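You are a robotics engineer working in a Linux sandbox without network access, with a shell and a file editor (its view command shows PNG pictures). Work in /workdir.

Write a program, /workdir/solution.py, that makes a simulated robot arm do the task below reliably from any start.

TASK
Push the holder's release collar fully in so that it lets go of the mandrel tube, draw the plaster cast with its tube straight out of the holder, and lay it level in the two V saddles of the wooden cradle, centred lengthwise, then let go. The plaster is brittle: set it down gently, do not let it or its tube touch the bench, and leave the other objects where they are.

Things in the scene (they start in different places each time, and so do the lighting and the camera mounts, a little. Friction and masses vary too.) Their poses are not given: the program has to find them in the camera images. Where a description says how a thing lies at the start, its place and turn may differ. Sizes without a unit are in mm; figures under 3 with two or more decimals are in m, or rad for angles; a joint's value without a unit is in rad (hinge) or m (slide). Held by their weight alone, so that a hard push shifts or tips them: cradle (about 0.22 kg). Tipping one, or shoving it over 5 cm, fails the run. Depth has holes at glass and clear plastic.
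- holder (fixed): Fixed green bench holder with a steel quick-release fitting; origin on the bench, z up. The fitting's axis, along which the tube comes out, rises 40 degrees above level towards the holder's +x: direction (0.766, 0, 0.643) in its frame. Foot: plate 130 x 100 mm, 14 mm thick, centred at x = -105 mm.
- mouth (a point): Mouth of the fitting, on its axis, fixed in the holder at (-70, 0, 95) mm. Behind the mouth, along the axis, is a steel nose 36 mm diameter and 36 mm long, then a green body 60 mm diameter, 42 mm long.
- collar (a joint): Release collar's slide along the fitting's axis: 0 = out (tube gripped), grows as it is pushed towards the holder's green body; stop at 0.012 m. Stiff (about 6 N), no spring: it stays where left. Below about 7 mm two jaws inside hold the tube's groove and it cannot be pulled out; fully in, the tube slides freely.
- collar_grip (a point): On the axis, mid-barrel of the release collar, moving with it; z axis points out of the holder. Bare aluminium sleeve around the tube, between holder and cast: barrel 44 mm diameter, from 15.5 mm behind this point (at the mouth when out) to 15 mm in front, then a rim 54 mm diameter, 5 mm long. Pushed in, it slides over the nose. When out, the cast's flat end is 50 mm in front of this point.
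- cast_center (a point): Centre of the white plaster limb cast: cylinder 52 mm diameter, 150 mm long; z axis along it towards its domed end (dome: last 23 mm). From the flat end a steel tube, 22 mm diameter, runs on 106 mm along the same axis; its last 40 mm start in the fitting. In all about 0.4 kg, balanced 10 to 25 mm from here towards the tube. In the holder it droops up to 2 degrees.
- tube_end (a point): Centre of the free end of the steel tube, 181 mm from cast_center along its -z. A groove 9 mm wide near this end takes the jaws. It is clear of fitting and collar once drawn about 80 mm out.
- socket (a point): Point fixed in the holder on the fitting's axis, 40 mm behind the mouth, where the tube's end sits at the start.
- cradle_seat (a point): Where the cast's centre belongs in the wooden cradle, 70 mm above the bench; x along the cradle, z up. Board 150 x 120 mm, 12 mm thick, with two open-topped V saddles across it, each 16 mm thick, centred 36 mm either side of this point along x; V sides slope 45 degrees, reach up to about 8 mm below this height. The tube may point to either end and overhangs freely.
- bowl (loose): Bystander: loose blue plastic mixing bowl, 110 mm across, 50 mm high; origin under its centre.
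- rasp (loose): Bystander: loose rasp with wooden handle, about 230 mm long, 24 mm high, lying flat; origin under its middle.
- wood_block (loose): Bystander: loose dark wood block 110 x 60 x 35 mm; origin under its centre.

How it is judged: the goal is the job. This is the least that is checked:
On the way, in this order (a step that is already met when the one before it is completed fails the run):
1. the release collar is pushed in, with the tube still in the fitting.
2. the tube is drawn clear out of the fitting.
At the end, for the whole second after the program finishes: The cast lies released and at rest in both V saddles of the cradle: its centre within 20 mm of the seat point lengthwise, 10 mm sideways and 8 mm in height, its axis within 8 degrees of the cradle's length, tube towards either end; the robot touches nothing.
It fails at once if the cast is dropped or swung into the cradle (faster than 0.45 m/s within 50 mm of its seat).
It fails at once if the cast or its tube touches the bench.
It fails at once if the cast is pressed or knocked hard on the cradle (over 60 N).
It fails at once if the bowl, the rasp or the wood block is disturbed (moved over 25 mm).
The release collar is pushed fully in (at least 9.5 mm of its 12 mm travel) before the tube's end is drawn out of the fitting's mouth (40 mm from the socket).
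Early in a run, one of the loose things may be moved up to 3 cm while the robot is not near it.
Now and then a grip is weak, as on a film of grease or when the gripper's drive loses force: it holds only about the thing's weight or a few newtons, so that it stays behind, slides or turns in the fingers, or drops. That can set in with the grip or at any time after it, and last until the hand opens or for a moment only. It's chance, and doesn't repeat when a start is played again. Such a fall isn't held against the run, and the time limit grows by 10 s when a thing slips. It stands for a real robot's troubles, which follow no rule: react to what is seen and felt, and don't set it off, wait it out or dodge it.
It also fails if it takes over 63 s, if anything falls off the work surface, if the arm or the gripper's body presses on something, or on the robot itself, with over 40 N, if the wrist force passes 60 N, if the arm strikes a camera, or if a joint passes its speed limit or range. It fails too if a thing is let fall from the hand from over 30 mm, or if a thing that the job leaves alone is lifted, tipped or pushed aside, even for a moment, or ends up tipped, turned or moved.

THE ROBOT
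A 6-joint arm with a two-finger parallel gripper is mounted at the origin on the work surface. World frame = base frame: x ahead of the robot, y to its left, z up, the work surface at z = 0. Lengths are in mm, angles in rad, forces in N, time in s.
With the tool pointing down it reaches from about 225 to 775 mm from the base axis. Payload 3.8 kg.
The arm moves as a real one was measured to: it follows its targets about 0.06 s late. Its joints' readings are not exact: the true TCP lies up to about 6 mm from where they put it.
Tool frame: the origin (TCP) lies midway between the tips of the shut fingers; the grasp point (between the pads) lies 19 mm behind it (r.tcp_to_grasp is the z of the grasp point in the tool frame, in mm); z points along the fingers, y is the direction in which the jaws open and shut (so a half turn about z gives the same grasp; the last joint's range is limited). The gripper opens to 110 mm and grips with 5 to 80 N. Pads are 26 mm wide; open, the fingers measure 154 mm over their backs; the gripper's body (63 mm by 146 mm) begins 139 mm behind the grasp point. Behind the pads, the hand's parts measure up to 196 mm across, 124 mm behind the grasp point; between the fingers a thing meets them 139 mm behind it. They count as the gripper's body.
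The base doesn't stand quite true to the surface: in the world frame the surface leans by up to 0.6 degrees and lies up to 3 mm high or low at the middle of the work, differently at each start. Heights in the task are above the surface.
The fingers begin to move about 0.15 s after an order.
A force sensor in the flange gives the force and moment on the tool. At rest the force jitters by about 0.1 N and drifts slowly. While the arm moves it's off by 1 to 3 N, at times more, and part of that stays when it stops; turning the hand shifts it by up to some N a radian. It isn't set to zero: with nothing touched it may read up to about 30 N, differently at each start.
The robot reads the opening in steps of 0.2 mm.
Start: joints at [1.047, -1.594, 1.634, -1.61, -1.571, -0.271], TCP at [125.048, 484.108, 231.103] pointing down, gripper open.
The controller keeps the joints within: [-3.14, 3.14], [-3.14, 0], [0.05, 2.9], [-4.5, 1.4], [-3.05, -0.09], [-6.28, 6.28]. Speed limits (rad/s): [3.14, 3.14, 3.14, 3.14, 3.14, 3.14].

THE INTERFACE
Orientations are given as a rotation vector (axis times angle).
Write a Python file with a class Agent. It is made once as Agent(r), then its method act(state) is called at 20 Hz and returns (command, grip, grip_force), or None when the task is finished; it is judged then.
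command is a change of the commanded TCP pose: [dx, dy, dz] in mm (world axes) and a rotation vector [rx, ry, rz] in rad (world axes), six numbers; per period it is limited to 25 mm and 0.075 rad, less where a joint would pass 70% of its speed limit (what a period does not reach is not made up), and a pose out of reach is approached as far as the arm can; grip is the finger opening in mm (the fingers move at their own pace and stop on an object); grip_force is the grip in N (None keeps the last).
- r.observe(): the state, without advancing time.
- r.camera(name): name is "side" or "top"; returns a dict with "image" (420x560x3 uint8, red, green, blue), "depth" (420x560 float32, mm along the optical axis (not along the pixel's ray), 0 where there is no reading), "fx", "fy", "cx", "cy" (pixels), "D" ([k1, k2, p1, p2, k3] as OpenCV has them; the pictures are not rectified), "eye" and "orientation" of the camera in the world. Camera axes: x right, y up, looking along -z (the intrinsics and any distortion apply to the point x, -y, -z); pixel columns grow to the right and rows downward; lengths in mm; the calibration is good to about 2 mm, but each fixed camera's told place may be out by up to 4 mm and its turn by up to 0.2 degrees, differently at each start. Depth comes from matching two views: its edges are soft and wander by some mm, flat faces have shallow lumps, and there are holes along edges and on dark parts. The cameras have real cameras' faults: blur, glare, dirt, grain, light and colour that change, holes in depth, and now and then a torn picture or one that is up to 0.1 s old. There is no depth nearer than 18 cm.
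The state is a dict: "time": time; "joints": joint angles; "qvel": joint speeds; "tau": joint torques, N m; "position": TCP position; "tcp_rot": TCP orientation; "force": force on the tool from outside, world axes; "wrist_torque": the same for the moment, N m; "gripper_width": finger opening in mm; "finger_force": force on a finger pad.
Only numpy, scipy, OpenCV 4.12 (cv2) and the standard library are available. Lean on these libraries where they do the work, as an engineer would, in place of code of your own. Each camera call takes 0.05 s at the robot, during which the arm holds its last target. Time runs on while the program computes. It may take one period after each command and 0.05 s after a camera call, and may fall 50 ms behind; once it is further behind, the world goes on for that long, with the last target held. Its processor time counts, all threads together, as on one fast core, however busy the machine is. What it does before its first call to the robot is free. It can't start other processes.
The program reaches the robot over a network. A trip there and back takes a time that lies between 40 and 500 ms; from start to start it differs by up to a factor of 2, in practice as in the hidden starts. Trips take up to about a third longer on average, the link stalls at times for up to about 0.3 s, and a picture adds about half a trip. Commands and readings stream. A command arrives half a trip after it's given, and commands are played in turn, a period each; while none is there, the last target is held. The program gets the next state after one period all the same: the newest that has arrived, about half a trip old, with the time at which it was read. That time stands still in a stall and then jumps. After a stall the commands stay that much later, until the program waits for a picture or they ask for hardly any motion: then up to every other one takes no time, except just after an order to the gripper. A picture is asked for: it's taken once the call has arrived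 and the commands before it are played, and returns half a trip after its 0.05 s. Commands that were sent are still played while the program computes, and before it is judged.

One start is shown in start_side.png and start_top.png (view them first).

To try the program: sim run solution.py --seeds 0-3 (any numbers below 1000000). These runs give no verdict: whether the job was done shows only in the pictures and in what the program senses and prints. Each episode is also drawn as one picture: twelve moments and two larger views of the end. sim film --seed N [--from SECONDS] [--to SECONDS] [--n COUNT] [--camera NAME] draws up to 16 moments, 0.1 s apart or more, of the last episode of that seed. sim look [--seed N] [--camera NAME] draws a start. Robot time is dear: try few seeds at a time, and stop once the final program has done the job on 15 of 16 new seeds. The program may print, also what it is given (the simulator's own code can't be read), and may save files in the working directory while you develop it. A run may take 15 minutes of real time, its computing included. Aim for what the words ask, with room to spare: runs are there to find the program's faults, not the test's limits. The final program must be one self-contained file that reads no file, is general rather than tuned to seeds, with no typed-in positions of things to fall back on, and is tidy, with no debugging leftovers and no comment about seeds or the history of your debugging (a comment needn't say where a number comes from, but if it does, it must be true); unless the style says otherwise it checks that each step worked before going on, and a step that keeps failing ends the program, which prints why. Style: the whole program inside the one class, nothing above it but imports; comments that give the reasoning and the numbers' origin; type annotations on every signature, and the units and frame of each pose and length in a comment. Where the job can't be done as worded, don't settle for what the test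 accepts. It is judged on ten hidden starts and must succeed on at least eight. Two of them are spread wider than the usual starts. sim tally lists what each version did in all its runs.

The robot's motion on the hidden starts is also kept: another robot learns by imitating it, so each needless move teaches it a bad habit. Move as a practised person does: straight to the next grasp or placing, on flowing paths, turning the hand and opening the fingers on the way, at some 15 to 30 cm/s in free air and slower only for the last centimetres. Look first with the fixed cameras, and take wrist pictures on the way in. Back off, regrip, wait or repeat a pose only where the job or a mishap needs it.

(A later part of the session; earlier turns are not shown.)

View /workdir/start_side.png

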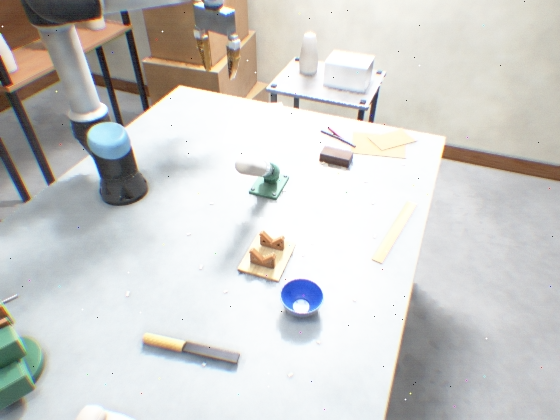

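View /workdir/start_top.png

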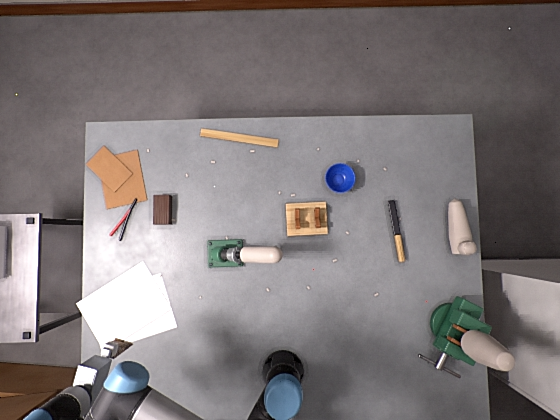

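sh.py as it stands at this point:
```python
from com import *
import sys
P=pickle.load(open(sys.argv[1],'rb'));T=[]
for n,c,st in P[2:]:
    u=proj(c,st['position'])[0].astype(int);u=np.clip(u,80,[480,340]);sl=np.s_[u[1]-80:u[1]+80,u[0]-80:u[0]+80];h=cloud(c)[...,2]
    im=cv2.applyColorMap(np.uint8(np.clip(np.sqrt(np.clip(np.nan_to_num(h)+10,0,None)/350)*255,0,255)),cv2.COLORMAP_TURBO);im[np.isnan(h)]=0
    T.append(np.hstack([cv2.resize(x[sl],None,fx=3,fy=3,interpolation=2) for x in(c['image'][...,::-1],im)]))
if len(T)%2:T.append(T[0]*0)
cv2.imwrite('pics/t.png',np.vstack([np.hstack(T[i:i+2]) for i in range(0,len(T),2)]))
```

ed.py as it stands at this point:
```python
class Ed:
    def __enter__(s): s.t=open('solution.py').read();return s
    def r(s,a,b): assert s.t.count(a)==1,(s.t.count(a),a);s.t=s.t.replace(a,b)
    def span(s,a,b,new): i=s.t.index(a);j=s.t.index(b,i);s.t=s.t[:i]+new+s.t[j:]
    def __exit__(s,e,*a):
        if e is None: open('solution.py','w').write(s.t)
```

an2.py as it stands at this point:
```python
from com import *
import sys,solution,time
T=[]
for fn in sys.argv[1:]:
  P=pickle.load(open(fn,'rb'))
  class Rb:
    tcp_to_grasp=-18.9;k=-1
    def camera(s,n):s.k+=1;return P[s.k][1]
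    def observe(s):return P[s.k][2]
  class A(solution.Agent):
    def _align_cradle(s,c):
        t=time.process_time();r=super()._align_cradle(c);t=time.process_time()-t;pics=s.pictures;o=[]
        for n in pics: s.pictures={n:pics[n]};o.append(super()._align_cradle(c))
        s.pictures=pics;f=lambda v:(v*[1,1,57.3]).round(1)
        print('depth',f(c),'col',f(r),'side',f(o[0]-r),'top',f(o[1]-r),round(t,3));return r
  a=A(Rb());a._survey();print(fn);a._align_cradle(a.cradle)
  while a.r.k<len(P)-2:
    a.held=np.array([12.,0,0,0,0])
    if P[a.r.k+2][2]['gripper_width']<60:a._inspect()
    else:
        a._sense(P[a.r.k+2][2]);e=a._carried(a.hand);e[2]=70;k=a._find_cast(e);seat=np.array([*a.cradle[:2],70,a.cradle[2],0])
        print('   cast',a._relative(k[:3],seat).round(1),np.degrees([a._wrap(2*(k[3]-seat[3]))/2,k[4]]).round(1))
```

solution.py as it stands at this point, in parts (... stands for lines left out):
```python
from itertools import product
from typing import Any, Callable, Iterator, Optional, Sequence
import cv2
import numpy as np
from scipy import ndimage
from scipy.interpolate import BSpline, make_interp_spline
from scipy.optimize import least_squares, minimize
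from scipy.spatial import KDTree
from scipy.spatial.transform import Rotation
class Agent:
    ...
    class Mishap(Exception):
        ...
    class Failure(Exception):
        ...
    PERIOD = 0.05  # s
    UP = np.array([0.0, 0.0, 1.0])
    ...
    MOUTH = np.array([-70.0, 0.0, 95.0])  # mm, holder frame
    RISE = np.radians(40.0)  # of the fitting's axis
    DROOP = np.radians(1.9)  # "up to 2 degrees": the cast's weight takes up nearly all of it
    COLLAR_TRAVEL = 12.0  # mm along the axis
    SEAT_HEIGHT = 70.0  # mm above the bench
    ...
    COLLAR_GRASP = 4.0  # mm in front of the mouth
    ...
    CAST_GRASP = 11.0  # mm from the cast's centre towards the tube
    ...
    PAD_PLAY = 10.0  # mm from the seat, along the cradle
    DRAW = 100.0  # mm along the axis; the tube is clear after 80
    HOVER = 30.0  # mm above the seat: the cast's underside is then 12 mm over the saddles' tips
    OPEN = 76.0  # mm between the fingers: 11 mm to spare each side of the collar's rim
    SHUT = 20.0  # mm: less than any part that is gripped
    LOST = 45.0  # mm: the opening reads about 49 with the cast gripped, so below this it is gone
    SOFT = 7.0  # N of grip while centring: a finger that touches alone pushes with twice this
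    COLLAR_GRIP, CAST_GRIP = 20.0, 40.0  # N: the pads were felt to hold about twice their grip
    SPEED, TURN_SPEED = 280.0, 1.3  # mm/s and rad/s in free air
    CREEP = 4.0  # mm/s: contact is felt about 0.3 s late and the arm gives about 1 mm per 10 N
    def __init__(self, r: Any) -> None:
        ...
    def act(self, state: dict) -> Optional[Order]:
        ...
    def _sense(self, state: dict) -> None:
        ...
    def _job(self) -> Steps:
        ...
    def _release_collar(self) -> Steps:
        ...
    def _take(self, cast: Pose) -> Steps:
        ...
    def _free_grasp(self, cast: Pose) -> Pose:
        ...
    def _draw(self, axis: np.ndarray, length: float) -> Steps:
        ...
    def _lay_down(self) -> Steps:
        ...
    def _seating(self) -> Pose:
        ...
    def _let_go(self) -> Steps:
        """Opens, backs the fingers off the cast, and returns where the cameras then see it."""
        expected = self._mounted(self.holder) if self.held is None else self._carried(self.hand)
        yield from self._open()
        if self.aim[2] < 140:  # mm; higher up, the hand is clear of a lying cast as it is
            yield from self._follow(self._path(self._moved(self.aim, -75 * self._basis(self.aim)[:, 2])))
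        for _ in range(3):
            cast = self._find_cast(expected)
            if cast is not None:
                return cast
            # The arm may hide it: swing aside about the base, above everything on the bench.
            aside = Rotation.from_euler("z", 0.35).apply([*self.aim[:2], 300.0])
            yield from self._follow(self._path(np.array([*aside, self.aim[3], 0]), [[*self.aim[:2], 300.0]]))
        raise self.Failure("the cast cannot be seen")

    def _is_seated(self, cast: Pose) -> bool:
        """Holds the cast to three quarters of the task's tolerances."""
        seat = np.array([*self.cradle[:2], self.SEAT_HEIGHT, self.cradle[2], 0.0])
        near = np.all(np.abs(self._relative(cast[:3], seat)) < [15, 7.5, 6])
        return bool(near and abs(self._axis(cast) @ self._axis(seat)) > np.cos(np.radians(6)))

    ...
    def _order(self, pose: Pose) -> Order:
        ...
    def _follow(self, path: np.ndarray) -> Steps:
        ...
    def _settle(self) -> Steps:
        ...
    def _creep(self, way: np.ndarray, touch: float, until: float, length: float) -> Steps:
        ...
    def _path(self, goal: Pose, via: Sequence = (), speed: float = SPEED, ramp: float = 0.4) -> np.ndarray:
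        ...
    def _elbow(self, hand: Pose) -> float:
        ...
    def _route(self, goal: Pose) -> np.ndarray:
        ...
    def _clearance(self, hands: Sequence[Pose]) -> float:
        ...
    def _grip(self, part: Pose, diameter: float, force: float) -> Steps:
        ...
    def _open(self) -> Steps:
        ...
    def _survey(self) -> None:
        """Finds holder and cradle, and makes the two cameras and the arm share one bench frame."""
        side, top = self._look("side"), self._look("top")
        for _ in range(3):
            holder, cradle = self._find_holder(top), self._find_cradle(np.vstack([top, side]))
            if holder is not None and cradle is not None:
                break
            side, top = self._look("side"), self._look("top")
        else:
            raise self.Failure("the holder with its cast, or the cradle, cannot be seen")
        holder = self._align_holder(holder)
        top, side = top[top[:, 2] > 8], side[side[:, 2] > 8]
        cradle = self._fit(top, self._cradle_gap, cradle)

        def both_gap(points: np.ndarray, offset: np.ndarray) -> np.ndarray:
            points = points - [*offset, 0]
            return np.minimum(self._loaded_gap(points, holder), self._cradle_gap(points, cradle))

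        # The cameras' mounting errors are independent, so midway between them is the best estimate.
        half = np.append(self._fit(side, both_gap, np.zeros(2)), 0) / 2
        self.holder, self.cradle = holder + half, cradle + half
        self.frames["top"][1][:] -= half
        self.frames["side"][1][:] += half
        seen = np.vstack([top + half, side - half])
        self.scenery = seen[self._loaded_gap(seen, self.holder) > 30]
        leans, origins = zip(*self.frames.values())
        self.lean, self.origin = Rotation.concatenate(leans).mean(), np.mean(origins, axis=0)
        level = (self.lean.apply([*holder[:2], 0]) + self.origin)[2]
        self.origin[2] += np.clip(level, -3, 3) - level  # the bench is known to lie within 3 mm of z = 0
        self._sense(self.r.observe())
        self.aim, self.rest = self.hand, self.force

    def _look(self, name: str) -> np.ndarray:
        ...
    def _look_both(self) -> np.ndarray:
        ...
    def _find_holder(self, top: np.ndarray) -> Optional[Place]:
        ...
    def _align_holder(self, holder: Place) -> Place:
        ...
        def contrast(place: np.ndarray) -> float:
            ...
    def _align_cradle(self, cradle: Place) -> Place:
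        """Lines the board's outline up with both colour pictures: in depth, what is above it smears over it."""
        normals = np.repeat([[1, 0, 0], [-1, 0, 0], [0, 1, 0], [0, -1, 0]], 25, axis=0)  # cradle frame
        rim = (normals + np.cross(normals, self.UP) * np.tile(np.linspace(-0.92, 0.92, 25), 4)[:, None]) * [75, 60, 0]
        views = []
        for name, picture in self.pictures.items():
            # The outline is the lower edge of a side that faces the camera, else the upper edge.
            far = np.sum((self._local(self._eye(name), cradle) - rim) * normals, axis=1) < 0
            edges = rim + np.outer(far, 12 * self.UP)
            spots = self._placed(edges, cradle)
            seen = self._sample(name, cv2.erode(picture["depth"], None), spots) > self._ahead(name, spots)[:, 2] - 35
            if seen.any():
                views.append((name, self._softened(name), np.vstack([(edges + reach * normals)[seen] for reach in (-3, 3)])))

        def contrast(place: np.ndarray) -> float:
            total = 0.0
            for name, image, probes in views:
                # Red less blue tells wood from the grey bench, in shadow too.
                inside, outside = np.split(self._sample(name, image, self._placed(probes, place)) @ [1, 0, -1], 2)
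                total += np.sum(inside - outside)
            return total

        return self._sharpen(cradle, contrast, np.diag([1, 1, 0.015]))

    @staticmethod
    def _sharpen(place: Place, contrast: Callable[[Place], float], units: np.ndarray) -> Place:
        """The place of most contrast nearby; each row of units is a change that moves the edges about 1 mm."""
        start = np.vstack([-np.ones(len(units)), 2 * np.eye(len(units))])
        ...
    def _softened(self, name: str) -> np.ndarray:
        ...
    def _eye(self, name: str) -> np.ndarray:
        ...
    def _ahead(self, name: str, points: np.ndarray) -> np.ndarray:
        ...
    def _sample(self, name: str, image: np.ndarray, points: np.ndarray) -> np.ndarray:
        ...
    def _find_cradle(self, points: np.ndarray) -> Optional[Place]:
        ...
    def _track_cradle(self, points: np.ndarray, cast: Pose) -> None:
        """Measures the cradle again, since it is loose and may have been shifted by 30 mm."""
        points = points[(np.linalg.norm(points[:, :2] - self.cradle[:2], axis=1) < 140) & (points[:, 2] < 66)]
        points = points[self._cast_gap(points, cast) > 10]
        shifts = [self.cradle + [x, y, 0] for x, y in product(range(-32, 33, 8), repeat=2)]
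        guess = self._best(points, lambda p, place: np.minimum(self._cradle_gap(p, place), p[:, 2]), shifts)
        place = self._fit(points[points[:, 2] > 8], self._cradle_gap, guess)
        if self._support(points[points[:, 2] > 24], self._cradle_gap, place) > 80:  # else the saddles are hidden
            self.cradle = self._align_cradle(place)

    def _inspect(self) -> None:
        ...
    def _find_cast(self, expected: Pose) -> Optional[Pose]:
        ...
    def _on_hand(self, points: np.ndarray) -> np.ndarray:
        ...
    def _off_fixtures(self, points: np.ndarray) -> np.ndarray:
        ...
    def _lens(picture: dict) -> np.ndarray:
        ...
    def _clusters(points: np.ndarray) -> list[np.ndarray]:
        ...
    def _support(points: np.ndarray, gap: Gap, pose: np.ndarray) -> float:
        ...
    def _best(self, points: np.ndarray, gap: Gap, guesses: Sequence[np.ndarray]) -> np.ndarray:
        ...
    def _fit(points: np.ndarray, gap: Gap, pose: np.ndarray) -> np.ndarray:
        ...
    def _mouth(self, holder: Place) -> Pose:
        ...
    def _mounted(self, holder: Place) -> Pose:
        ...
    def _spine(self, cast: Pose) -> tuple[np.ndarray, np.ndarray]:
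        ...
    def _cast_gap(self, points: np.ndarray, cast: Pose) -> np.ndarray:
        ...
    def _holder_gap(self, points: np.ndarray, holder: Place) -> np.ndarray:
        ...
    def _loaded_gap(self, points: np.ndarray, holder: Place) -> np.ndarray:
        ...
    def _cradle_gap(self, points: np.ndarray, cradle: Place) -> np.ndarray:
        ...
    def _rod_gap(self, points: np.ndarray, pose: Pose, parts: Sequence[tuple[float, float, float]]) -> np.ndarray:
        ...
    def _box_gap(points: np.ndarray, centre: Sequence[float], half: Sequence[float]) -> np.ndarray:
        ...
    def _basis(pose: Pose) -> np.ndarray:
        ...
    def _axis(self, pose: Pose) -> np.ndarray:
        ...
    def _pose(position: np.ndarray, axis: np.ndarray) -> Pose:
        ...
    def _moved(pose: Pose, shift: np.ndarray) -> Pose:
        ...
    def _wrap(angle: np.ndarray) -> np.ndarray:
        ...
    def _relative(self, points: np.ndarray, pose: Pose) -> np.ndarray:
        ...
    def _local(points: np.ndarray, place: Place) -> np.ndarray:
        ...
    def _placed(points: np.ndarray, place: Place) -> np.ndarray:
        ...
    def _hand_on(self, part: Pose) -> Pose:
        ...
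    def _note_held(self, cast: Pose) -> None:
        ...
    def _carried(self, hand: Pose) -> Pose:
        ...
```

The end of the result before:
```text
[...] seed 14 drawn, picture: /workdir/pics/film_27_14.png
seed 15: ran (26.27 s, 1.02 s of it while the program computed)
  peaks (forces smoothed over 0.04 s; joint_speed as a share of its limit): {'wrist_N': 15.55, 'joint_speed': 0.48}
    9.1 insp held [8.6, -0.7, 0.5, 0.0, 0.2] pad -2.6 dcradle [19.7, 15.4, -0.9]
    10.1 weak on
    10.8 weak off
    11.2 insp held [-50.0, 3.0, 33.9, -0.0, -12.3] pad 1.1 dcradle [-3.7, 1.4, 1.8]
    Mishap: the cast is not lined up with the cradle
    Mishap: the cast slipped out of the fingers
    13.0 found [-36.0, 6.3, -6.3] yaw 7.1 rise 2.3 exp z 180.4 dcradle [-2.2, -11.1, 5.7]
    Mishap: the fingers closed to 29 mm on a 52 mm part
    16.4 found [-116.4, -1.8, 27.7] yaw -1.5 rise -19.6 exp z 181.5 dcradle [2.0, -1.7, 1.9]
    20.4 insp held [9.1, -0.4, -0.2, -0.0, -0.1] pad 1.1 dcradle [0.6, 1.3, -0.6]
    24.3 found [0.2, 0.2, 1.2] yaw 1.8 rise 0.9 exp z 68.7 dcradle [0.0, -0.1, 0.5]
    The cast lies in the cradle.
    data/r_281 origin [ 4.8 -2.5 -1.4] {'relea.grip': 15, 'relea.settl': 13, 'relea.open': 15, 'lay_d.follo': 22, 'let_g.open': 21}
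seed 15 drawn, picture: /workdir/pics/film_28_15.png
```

```bash
cd /workdir; python3 sh.py data/r_9684.pkl; awk '$1>17.5&&NR%3==0' data/r_9684.txt
```

View /workdir/pics/film_27_14.png

```text
17.62 lay_d.follo  p  741.6  375.6   99.7   -7.6   -1.1 | e   -0.6   18.3   -4.7 | F   -0.6    0.4    3.2 | T  -0.05   0.05   0.10 | w  49.8 ff 38.9
17.77 lay_d.follo  p  741.5  375.3  103.0   -7.7   -1.1 | e   -1.5   55.1   -3.6 | F   -0.4   -1.2    3.6 | T   0.07   0.09   0.08 | w  49.8 ff 38.9
17.93 lay_d.follo  p  740.0  368.4  103.0   -9.6   -1.2 | e    0.9   89.4   -6.1 | F   -0.7   -2.8    2.8 | T   0.39   0.08   0.07 | w  49.8 ff 38.9
18.07 lay_d.follo  p  735.6  340.7  104.7  -16.8   -1.1 | e   13.8  101.8   -6.8 | F    1.4   -1.4    3.7 | T   0.18   0.01   0.07 | w  49.8 ff 38.9
18.23 lay_d.follo  p  729.2  300.2  107.4  -27.2   -0.9 | e   31.9   98.0   -6.4 | F    0.6   -1.4    4.8 | T  -0.06   0.03   0.08 | w  49.8 ff 38.9
18.38 lay_d.follo  p  722.5  259.2  109.8  -37.9   -0.8 | e   49.4   90.4   -5.9 | F   -0.2    2.3    4.7 | T  -0.08   0.03   0.05 | w  49.8 ff 38.9
18.52 lay_d.follo  p  715.9  218.3  111.9  -48.5   -0.6 | e   65.2   79.7   -5.3 | F   -0.5    0.1    2.9 | T  -0.07   0.01   0.04 | w  49.8 ff 38.9
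18.67 lay_d.follo  p  709.6  179.8  113.7  -58.5   -0.5 | e   79.9   68.7   -4.5 | F   -0.4    0.2    3.0 | T  -0.03   0.04   0.02 | w  49.8 ff 38.9
18.82 lay_d.follo  p  702.9  138.9  115.4  -69.1   -0.3 | e   91.2   52.8   -3.2 | F   -1.6    0.9    2.8 | T  -0.04   0.04  -0.03 | w  49.8 ff 38.9
18.98 lay_d.follo  p  695.9   95.7  116.8  -80.1   -0.2 | e   97.4   33.7   -1.1 | F    0.1    1.9    3.8 | T  -0.05   0.03  -0.00 | w  49.8 ff 38.9
19.12 lay_d.follo  p  689.2   54.8  117.5  -87.9   -0.1 | e   99.1   19.8    2.0 | F    0.5    1.7    2.7 | T  -0.05   0.03  -0.02 | w  49.8 ff 38.9
19.27 lay_d.follo  p  682.9   16.2  117.6  -91.9   -0.0 | e   89.3   11.5    6.6 | F    1.1    0.2    3.4 | T  -0.02   0.05  -0.02 | w  49.8 ff 38.9
19.41 lay_d.follo  p  676.7  -22.2  116.6  -92.8   -0.0 | e   61.9    6.9   11.7 | F    0.7    1.3    2.6 | T  -0.02   0.10  -0.03 | w  49.8 ff 38.9
19.57 lay_d.follo  p  670.4  -60.9  113.1  -92.8    0.0 | e   23.5    2.5   10.1 | F    1.1    2.5    3.4 | T  -0.05   0.31  -0.05 | w  49.8 ff 38.9
20.31 lay_d        p  666.5  -84.1  102.6  -92.8   -0.0 | e    1.5   -0.2    0.1 | F    0.3   -0.1    0.0 | T   0.00   0.03  -0.03 | w  49.8 ff 38.9
20.58 lay_d        p  666.5  -84.1  102.6  -92.8   -0.0 | e    8.5    0.1    4.7 | F    0.1   -0.0    0.0 | T  -0.03   0.02  -0.04 | w  49.8 ff 38.9
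20.74 lay_d        p  666.5  -85.4  102.1  -92.9   -0.1 | e   13.0    0.3   14.8 | F   -0.8   -0.2    0.4 | T  -0.03  -0.09  -0.03 | w  49.8 ff 38.9
20.88 lay_d        p  666.0  -91.5   98.3  -93.2   -0.4 | e    8.1    0.2   18.9 | F   -0.3   -0.8   -0.5 | T  -0.03   0.05  -0.05 | w  49.8 ff 38.9
21.04 lay_d        p  665.3  -98.1   87.5  -93.9   -0.8 | e    1.6   -0.2   11.0 | F    0.9   -0.6    0.2 | T  -0.04   0.22  -0.03 | w  49.8 ff 38.9
21.19 lay_d.creep  p  665.1  -99.4   79.3  -94.0   -0.9 | e    0.2   -0.3    3.0 | F   -0.2    0.1    0.6 | T  -0.02   0.12  -0.04 | w  49.8 ff 38.9
21.33 lay_d.creep  p  665.1  -99.4   76.2  -93.9   -0.9 | e    0.1   -0.3    0.3 | F    0.3   -0.4   -0.0 | T  -0.03   0.08  -0.01 | w  49.8 ff 38.9
21.49 lay_d.creep  p  665.2  -99.5   75.9  -93.9   -0.9 | e    0.1   -0.2    0.6 | F   -0.0   -0.5   -0.2 | T  -0.02   0.10  -0.03 | w  49.8 ff 38.9
21.64 lay_d.creep  p  665.2  -99.5   75.4  -93.9   -0.9 | e    0.1   -0.2    0.7 | F    0.1   -0.4   -0.2 | T  -0.02   0.09  -0.04 | w  49.8 ff 38.9
21.78 lay_d.creep  p  665.2  -99.4   74.8  -93.9   -0.9 | e    0.1   -0.2    0.7 | F   -0.2   -0.5   -0.7 | T  -0.03   0.09  -0.05 | w  49.8 ff 38.9
21.94 lay_d.creep  p  665.2  -99.5   74.2  -93.9   -0.9 | e    0.1   -0.2    0.6 | F    0.1   -0.6   -0.0 | T  -0.01   0.08  -0.03 | w  49.8 ff 38.9
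22.10 lay_d.creep  p  665.2  -99.4   73.6  -93.9   -0.9 | e    0.1   -0.2    0.6 | F   -0.0    0.0   -0.7 | T  -0.06   0.03  -0.03 | w  49.8 ff 38.9
22.24 lay_d.creep  p  665.2  -99.4   73.0  -93.9   -0.9 | e    0.1   -0.2    0.7 | F   -0.4    0.1   -0.9 | T  -0.08  -0.00  -0.02 | w  49.8 ff 38.9
22.38 lay_d.creep  p  665.2  -99.4   72.5  -93.9   -0.9 | e    0.1   -0.2    0.6 | F   -0.3   -0.1   -1.8 | T  -0.14  -0.02  -0.01 | w  49.8 ff 38.9
22.54 lay_d.creep  p  665.4  -99.4   72.1  -93.9   -0.9 | e    0.1   -0.0    0.5 | F   -0.8   -0.5   -3.5 | T  -0.02  -0.08   0.07 | w  49.8 ff 38.8
22.69 lay_d.creep  p  665.4  -99.4   71.9  -93.9   -0.9 | e    0.1    0.0    0.5 | F   -0.4   -0.7   -4.0 | T  -0.02  -0.07   0.05 | w  49.8 ff 38.8
22.84 lay_d.creep  p  665.4  -99.4   71.6  -93.9   -0.9 | e    0.1    0.0    0.6 | F   -0.8   -0.5   -4.2 | T   0.01  -0.09   0.05 | w  49.8 ff 38.8
22.99 let_g.open   p  665.5  -99.4   71.4  -93.9   -0.9 | e    0.0    0.0   -0.2 | F   -1.1    0.1   -5.3 | T  -0.14  -0.12   0.06 | w  49.8 ff 38.8
23.13 let_g.open   p  665.4  -99.4   71.3  -93.9   -0.9 | e    0.1   -0.1   -0.2 | F   -0.6    0.8   -3.4 | T  -0.23  -0.04  -0.02 | w  50.8 ff  6.8
23.27 let_g.follo  p  665.4  -99.4   71.5  -93.9   -0.9 | e    0.0    0.0   -1.4 | F    0.1   -0.0   -3.5 | T  -0.03   0.10  -0.04 | w  68.0 ff  0.0
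23.43 let_g.follo  p  665.4  -99.4   71.6  -93.9   -0.9 | e    0.0    0.0  -19.1 | F    0.2    0.0   -3.3 | T  -0.03   0.10  -0.05 | w  75.6 ff  0.0
23.58 let_g.follo  p  665.1  -99.4   75.2  -93.9   -0.9 | e    0.0   -0.3  -46.9 | F    0.4   -1.5   -1.1 | T  -0.06   0.09  -0.03 | w  76.0 ff  0.0
23.74 let_g.follo  p  665.2  -99.8   99.3  -93.9   -0.9 | e    0.1   -0.2  -42.2 | F    1.2   -0.9   -1.7 | T  -0.06   0.08  -0.03 | w  76.0 ff  0.0
23.89 let_g.follo  p  665.6 -100.4  129.3  -93.9   -0.9 | e   -0.0    0.2  -17.2 | F   -0.2   -1.3   -6.1 | T  -0.04   0.09  -0.02 | w  76.0 ff  0.0
```

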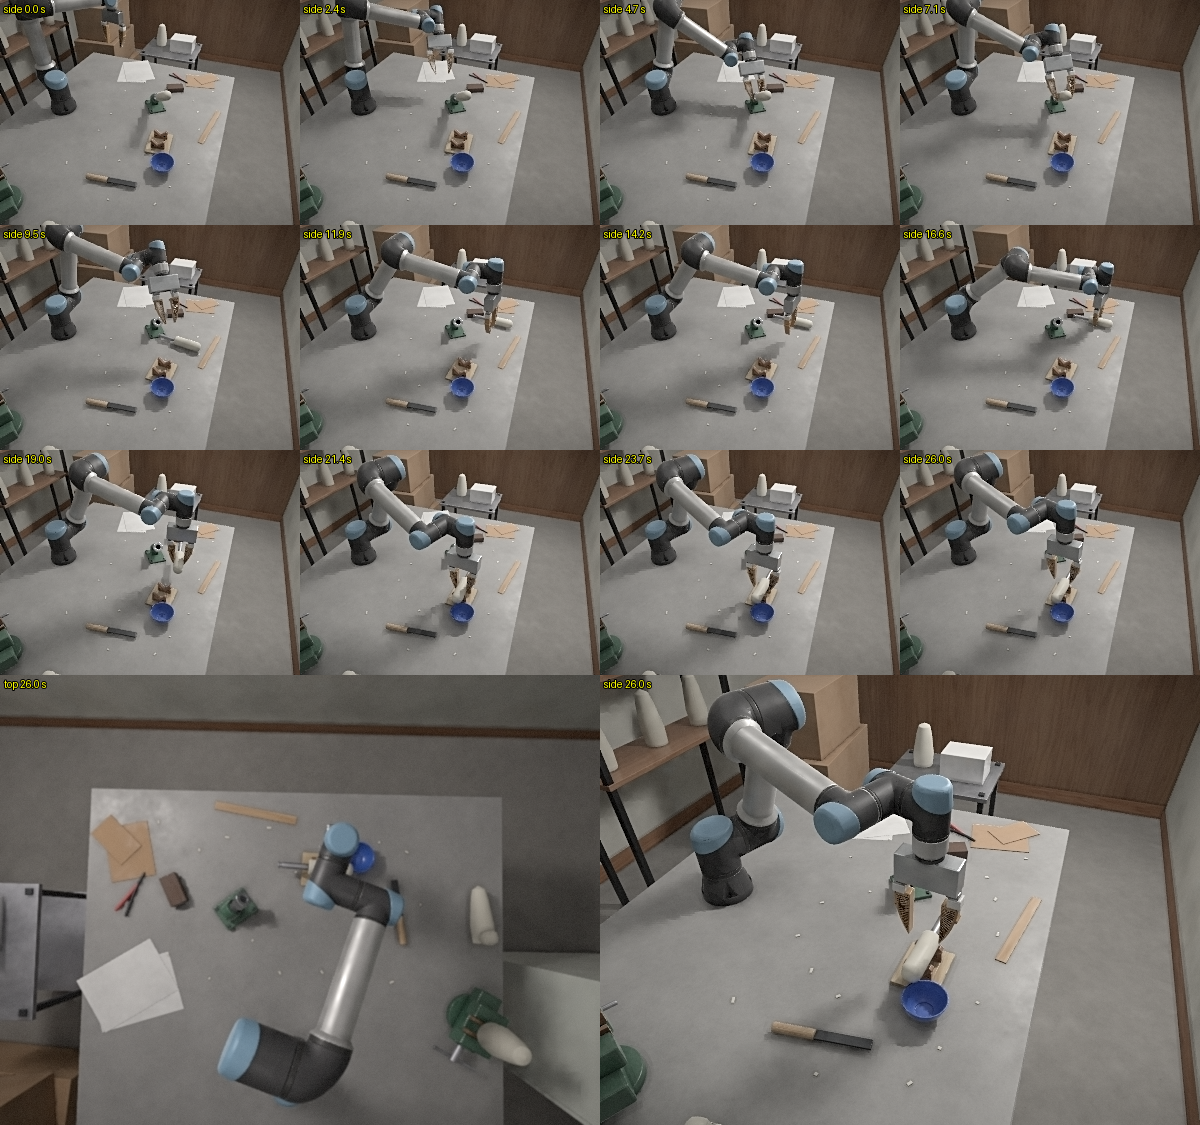

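```bash
cd /workdir; python3 - <<'E'
from ed import Ed
with Ed() as e:
    e.span('            if seen.any():','        return self._sharpen(cradle','''            if seen.any():
                # Red less blue tells wood from the grey bench, in shadow too; the blue bowl counts as bench.
                warmth = self._softened(name) @ np.float32([1, 0, -1])
                bench = np.median(self._sample(name, warmth, self._placed((edges + 25 * normals)[seen], cradle)))
                probes = np.vstack([(edges + reach * normals)[seen] for reach in (-3, 3)])
                views.append((name, np.maximum(warmth, max(bench, -1.0)), probes))

        def contrast(place: np.ndarray) -> float:
            total = 0.0
            for name, image, probes in views:
                inside, outside = np.split(self._sample(name, image, self._placed(probes, place)), 2)
                total += np.sum(inside - outside)
            return total

''')
    e.span('''        for _ in range(3):
            cast = self._find_cast''','    def _is_seated','''        last, misses = None, 0
        for _ in range(12):
            cast = self._find_cast(expected)
            if cast is None:
                misses += 1
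                if misses == 3:
                    break
                # The arm may hide it: swing aside about the base, above everything on the bench.
                aside = Rotation.from_euler("z", 0.35).apply([*self.aim[:2], 300.0])
                yield from self._follow(self._path(np.array([*aside, self.aim[3], 0]), [[*self.aim[:2], 300.0]]))
            elif self._is_seated(cast) or (last is not None and np.linalg.norm(self._relative(cast[:3], last)[1:]) < 4):
                return cast  # a fallen cast rolls on for a while, so two looks have to agree
            last = cast
        raise self.Failure("the cast cannot be seen at rest")

''')
    e.r('''        points = points[(np.linalg.norm(points[:, :2] - self.cradle[:2], axis=1) < 140) & (points[:, 2] < 66)]
''','''        points = points[(np.linalg.norm(points[:, :2] - self.cradle[:2], axis=1) < 145) & (points[:, 2] < 66)]
''')
    e.r("range(-32, 33, 8)","range(-40, 41, 8)")
E
python3 - <<'E'
s=open('/workdir/an2.py').read()
s=s.replace("        print('depth'","""        ims=[]
        for n in pics:
            im=cv2.resize(pics[n]['image'][...,::-1],None,fx=3,fy=3,interpolation=2)
            for pl,col in((c,(0,255,0)),(r,(0,0,255))):
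                q=s._placed(np.array([[-75,-60,12],[-75,60,12],[75,60,12],[75,-60,12.]]),pl);l,og=s.frames[n];u=(proj(pics[n],l.apply(q)+og)+.5)*3-.5
                cv2.polylines(im,[np.int32(u*16)],True,col,1,cv2.LINE_AA,4)
            m=np.int32(u.mean(0));ims.append(im[m[1]-130:m[1]+130,m[0]-130:m[0]+130])
        T.append(np.vstack(ims))
        print('depth'""").replace("T=[]","T=[];np.set_printoptions(suppress=True)")
s+="T+=[T[0]*0]*(-len(T)%6);cv2.imwrite('pics/t.png',np.vstack([np.hstack(T[i:i+6]) for i in range(0,len(T),6)]))\n"
open('/workdir/an2.py','w').write(s)
E
python3 an2.py data/r_{9684,281,1647}.pkl
```

View /workdir/pics/t.png

```text
data/r_9684.pkl
depth [646.3 -77.5  96.7] col [644.2 -77.4  96. ] side [ 2.2  0.7 -0.1] top [-0.4 -0.1 -0.1] 0.037
depth [665.6 -95.1  85.4] col [664.6 -94.3  86.7] side [ 2.  -1.1 -1.9] top [-0.5  1.5  1.1] 0.027
   cast [288.   65.8  43. ] [89.1  2.7]
depth [666.7 -95.9  84.6] col [665.6 -92.8  87.4] side [ 1.4 -2.2 -2.5] top [-1.3  0.1  0.3] 0.031
   cast [470.2  65.8  45.6] [85.  -1.1]
depth [ 667.4 -111.8   88.7] col [ 666.8 -110.8   87. ] side [0. 0. 0.] top [ 0.7 -1.   1.7] 0.024
depth [ 666.6 -111.7   88.1] col [ 666.4 -109.    88.6] side [-0.2 -1.9 -0.5] top [ 0.1 -0.9  0.2] 0.023
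   cast [-11.4  -1.3   2.2] [ 0.  -0.3]
data/r_281.pkl
depth [427.   -3.3  86.4] col [426.7  -3.2  85.5] side [ 0.2  0.1 -0.1] top [ 0.   0.  -0.2] 0.029
depth [446.7  12.4  83.4] col [446.7  12.1  85.5] side [ 0.2  0.5 -0.1] top [-0.1 -0.4 -0.2] 0.03
depth [441.8  12.4  88.6] col [443.1  13.7  87.1] side [0.1 0.4 0.4] top [-0.3 -1.2  0.5] 0.029
depth [440.1   1.5  93.3] col [440.9   2.5  93.2] side [-1.7 -0.3  0.8] top [ 1.9 -0.   0.2] 0.03
   cast [-36.1   6.2  -6.3] [7.  2.3]
depth [440.6  -0.3  95.1] col [442.7   1.4  94.5] side [-0.1  0.3 -0. ] top [-0.2 -0.7  1. ] 0.028
   cast [-117.1   -0.8   27.7] [ -1.1 -19.6]
depth [445.    0.2  96.8] col [443.6   2.2  94.4] side [ 0.   0.2 -0. ] top [ 0.3 -1.3  0.3] 0.038
depth [442.1  -0.7  95.5] col [443.5   2.   94.8] side [-0.4  0.4  0.4] top [ 0.3 -1.1  0.2] 0.035
   cast [0.1 0.2 1.2] [1.9 0.9]
data/r_1647.pkl
depth [711.7  31.9  86.6] col [713.5  30.9  86.9] side [0.1 1.9 0.3] top [-7.7 -2.6  1. ] 0.038
depth [732.9  21.8  87.3] col [736.9  21.8  87.1] side [0.3 0.8 0.1] top [-0.3 -4.5 -0.7] 0.032
depth [730.4  21.5  88.3] col [736.3  22.5  87.6] side [ 0.3 -0.   0.1] top [-6.5 -1.7 -0.1] 0.037
depth [730.2  20.7  91. ] col [734.7  22.5  88.2] side [-0.1  0.3  0.1] top [-2.7 -5.7  1.9] 0.03
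   cast [-4.3 -2.8  0.9] [-0.1  0.9]
```

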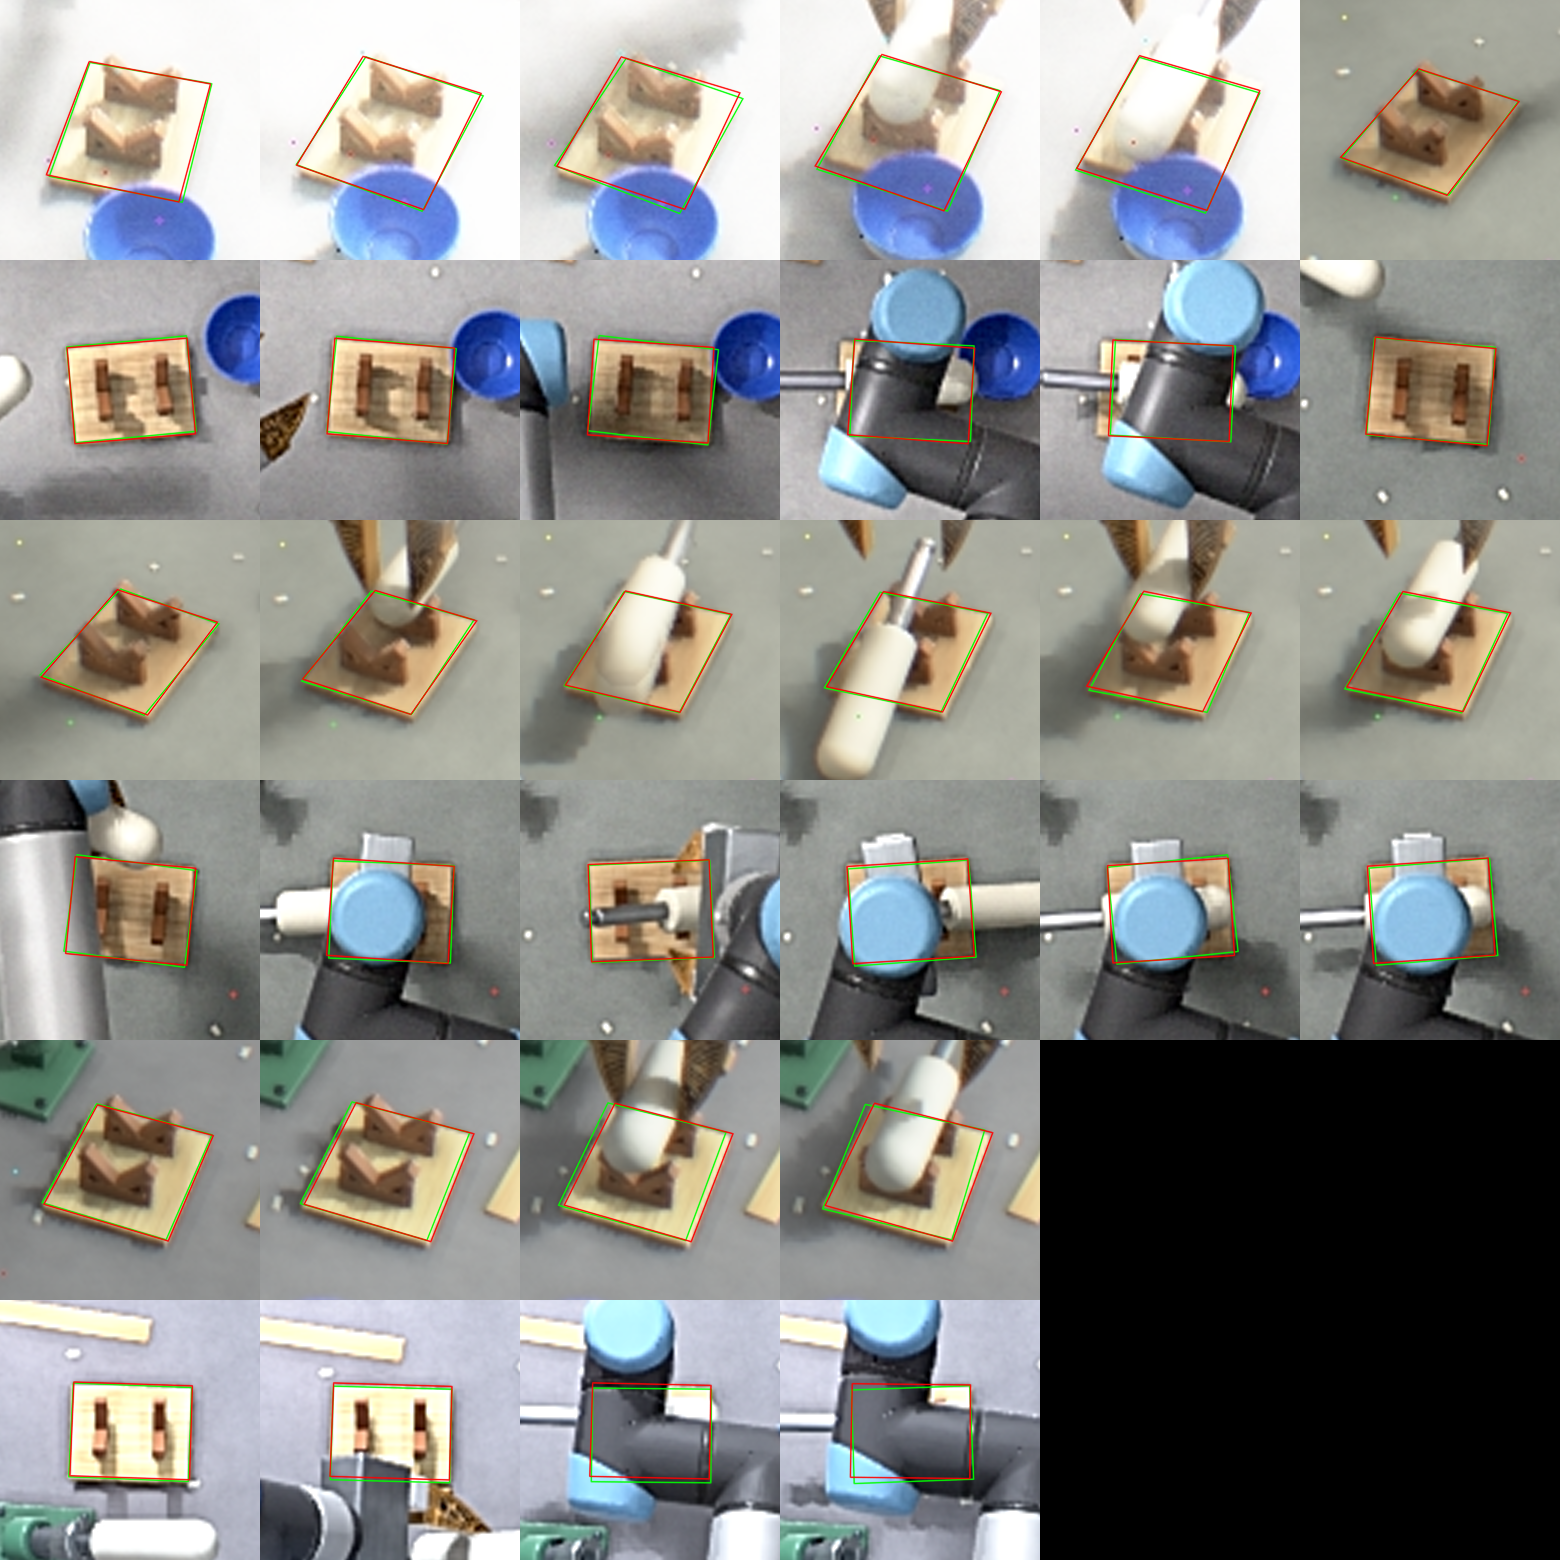

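```bash
cd /workdir; python3 - <<'E'
from ed import Ed
with Ed() as e:
    e.r('''        return self._sharpen(cradle, contrast, np.diag([1, 1, 0.015]))
''','''        # Much hidden, the cradle can seem moved in depth when it is not, so its last place competes.
        return max((self._sharpen(start, contrast, np.diag([1, 1, 0.015])) for start in (self.cradle, cradle)), key=contrast)
''')
    e.r('''        depth = picture["depth"].ravel()
''','''        # The blue bowl can stand against the cradle and is as high as the saddles: leave it out.
        bowl = np.uint8(picture["image"][..., 2] > 1.6 * picture["image"][..., 0] + 20)
        bowl = cv2.dilate(cv2.erode(bowl, None), None, iterations=4)
        depth = np.where(bowl, 0, picture["depth"]).ravel()
''')
E
python3 an2.py data/r_{9684,3014,9332,1688,8734,2788,2911,3301,1196,8717,135,967,8033}.pkl
```

```text
data/r_9684.pkl
depth [646.2 -77.5  96.7] col [644.2 -77.4  96. ] side [ 2.4  0.7 -0.2] top [-0.4 -0.2  0.1] 0.034
depth [665.5 -94.6  86.8] col [664.6 -92.8  87.7] side [-19.5   9.4  15. ] top [-0.4  0.2  0.2] 0.048
   cast [285.4  71.   43. ] [88.1  2.7]
depth [664.5 -94.3  87.8] col [665.6 -92.9  87.3] side [ 1.5 -0.8 -1. ] top [-1.6  0.3  0.8] 0.063
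   cast [470.4  64.5  45.7] [85.1 -1.1]
depth [663.1 -95.4  89.4] col [667.2 -94.1  87.2] side [0. 0. 0.] top [-1.5  1.2  0. ] 0.031
depth [662.5 -94.5  88. ] col [665.7 -95.5  86.8] side [0.7 1.  0.4] top [-2.8 -1.3 -0.7] 0.052
   cast [-23.4   0.1   1.7] [1.6 0.3]
data/r_3014.pkl
depth [458.2 -35.7  80.2] col [459.2 -35.9  80.2] side [0.7 0.2 0.1] top [-0.6 -0.4 -0. ] 0.029
depth [476.7 -43.5  80. ] col [477.4 -45.   80.1] side [ 0.4  1.  -0.1] top [-1.2 -1.2 -0. ] 0.071
depth [475.7 -44.5  81.6] col [477.5 -45.4  80.4] side [ 0.2  0.5 -0.2] top [-0.8 -1.   0. ] 0.04
depth [474.9 -47.   84.4] col [477.6 -45.1  80.1] side [0.  0.1 0.2] top [-1.3 -1.  -1.3] 0.061
   cast [-2.6 -0.1 -0.7] [0.9 1.4]
data/r_9332.pkl
depth [710.9  82.9  77.3] col [709.6  81.8  75.9] side [ 2.2 -0.4 -0.8] top [-0.8  0.2  0.8] 0.048
depth [679.4  95.7  74.6] col [684.1  93.2  75.9] side [17.5 -5.2  2.6] top [-0.8 -0.1  1.4] 0.057
depth [676.7  95.1  76.2] col [685.3  93.   75.7] side [-0.2  0.3 -0.2] top [-0.1 -0.5  0.3] 0.041
depth [679.7  93.5  78.6] col [686.7  92.4  75.6] side [-0.7  0.4 -0.5] top [-0.1 -0.3  0.3] 0.11
   cast [-4.5 -1.2  0.9] [-0.5  1.7]
data/r_1688.pkl
depth [423.8 165.7  83.4] col [425.  165.4  84.9] side [ 0.1  1.7 -0.5] top [-0.5 -0.2  0.2] 0.043
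depth [448.1 163.9  84.6] col [447.6 162.6  86.1] side [ 3.2  1.8 -2.5] top [-1.5 -2.5 -0.7] 0.057
depth [445.6 163.   86.6] col [448.  163.1  85.1] side [ 0.8  0.8 -0.2] top [-1.6 -1.2  1.4] 0.056
depth [443.  161.2  88.3] col [445.6 163.2  86. ] side [ 0.8  0.8 -0.4] top [-1.4 -1.3  1.2] 0.043
   cast [-9.7  2.3 -0.7] [-1.  -0.9]
data/r_8734.pkl
depth [687.6 164.9  99. ] col [685.8 162.8  99.5] side [ 1.8  2.4 -0. ] top [ 0.5 -1.  -0.1] 0.071
depth [671.2 158.3  99. ] col [671.6 155.3  99.3] side [22.7  8.3  0.9] top [ 0.1 -1.3  0.3] 0.059
depth [675.  157.6  99. ] col [673.6 157.2  98.6] side [-1.6  0.3  0.3] top [ 0.  -2.6  1.2] 0.042
   cast [-0.2 -0.7  2.8] [1.3 0.3]
data/r_2788.pkl
depth [419.7  21.6  85.6] col [422.5  20.   86.3] side [-0.6  0.9 -0.5] top [-0.3 -0.5 -0.3] 0.061
depth [434.4  23.8  86.9] col [437.2  23.3  86.4] side [-0.1  0.4 -0.5] top [-0.8 -0.3 -0.7] 0.067
depth [434.8  23.8  87.5] col [436.7  22.8  86.7] side [-0.   0.7 -0.5] top [ 0.2 -1.1  0.1] 0.046
depth [432.8  22.4  87.6] col [437.   22.2  86.6] side [-0.1  1.1 -0. ] top [ 0.3 -0.9  0.1] 0.058
   cast [-0.   0.7  1.2] [-0.7  0.3]
data/r_2911.pkl
depth [559.1 -66.3 100.4] col [563.5 -66.3 102.2] side [-2.6  0.4  0.2] top [-5.9 -1.8 -7.1] 0.034
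depth [578.1 -59.4 101.3] col [582.4 -59.5 103.4] side [-3.4  1.3 -0.3] top [-24.   -8.1  -3.1] 0.082
depth [579.2 -59.6 102.7] col [581.  -58.1 102.9] side [-0.9  0.2 -0.5] top [ 2.3 -2.4 -0.9] 0.036
depth [580.6 -59.8 102.8] col [583.5 -57.4 103. ] side [-0.3  0.3 -0.6] top [-1.5 -1.2  1.3] 0.085
   cast [-1.3 -0.5  0.6] [-0.4  0.5]
data/r_3301.pkl
depth [483.4 -27.4  99.2] col [481.2 -28.3  99.9] side [0.1 1.2 0. ] top [-0.1 -0.7  0.2] 0.059
depth [488.  -47.9  99.6] col [487.7 -48.7 100.7] side [-0.   2.4 -0.5] top [ 0.1 -1.4 -0.3] 0.057
depth [486.3 -50.4 103.3] col [488.6 -48.5 100.2] side [-0.8  1.5  0.4] top [ 0.5 -1.9  0. ] 0.036
depth [487.7 -50.2 102.5] col [488.1 -48.6 100.2] side [-0.7  1.5  0.4] top [ 1.1 -1.8 -0.1] 0.077
   cast [-3.4  1.1  0.2] [0.4 0.6]
data/r_1196.pkl
depth [494.   38.3  79.1] col [491.5  37.7  78.8] side [0.5 1.5 0.4] top [ 7.3 -3.2 -0.7] 0.068
depth [481.6  64.1  79. ] col [483.   64.3  78.7] side [ 0.1 -0.1  0.2] top [ 17.  -32.5   4.1] 0.072
depth [482.   64.   81.8] col [484.3  62.9  78.8] side [-0.6  0.9 -0.2] top [ 2.5 -1.8 -0.5] 0.054
depth [478.9  62.1  81.6] col [480.4  62.8  77.7] side [0.8 1.5 0.5] top [ 0.6 -2.  -1. ] 0.095
   cast [ 0.3  2.8 -0.3] [-0.  0.]
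data/r_8717.pkl
depth [598.6  42.6  77.3] col [597.9  41.3  78.2] side [0.5 1.  0.6] top [-0.7 -0.9 -0.7] 0.039
Traceback (most recent call last):
  File "/workdir/an2.py", line 27, in <module>
    if P[a.r.k+2][2]['gripper_width']<60:a._inspect()
                                         ~~~~~~~~~~^^
  File "/workdir/solution.py", line 603, in _inspect
    raise self.Mishap("the cast slipped out of the fingers")
solution.Agent.Mishap: the cast slipped out of the fingers
```

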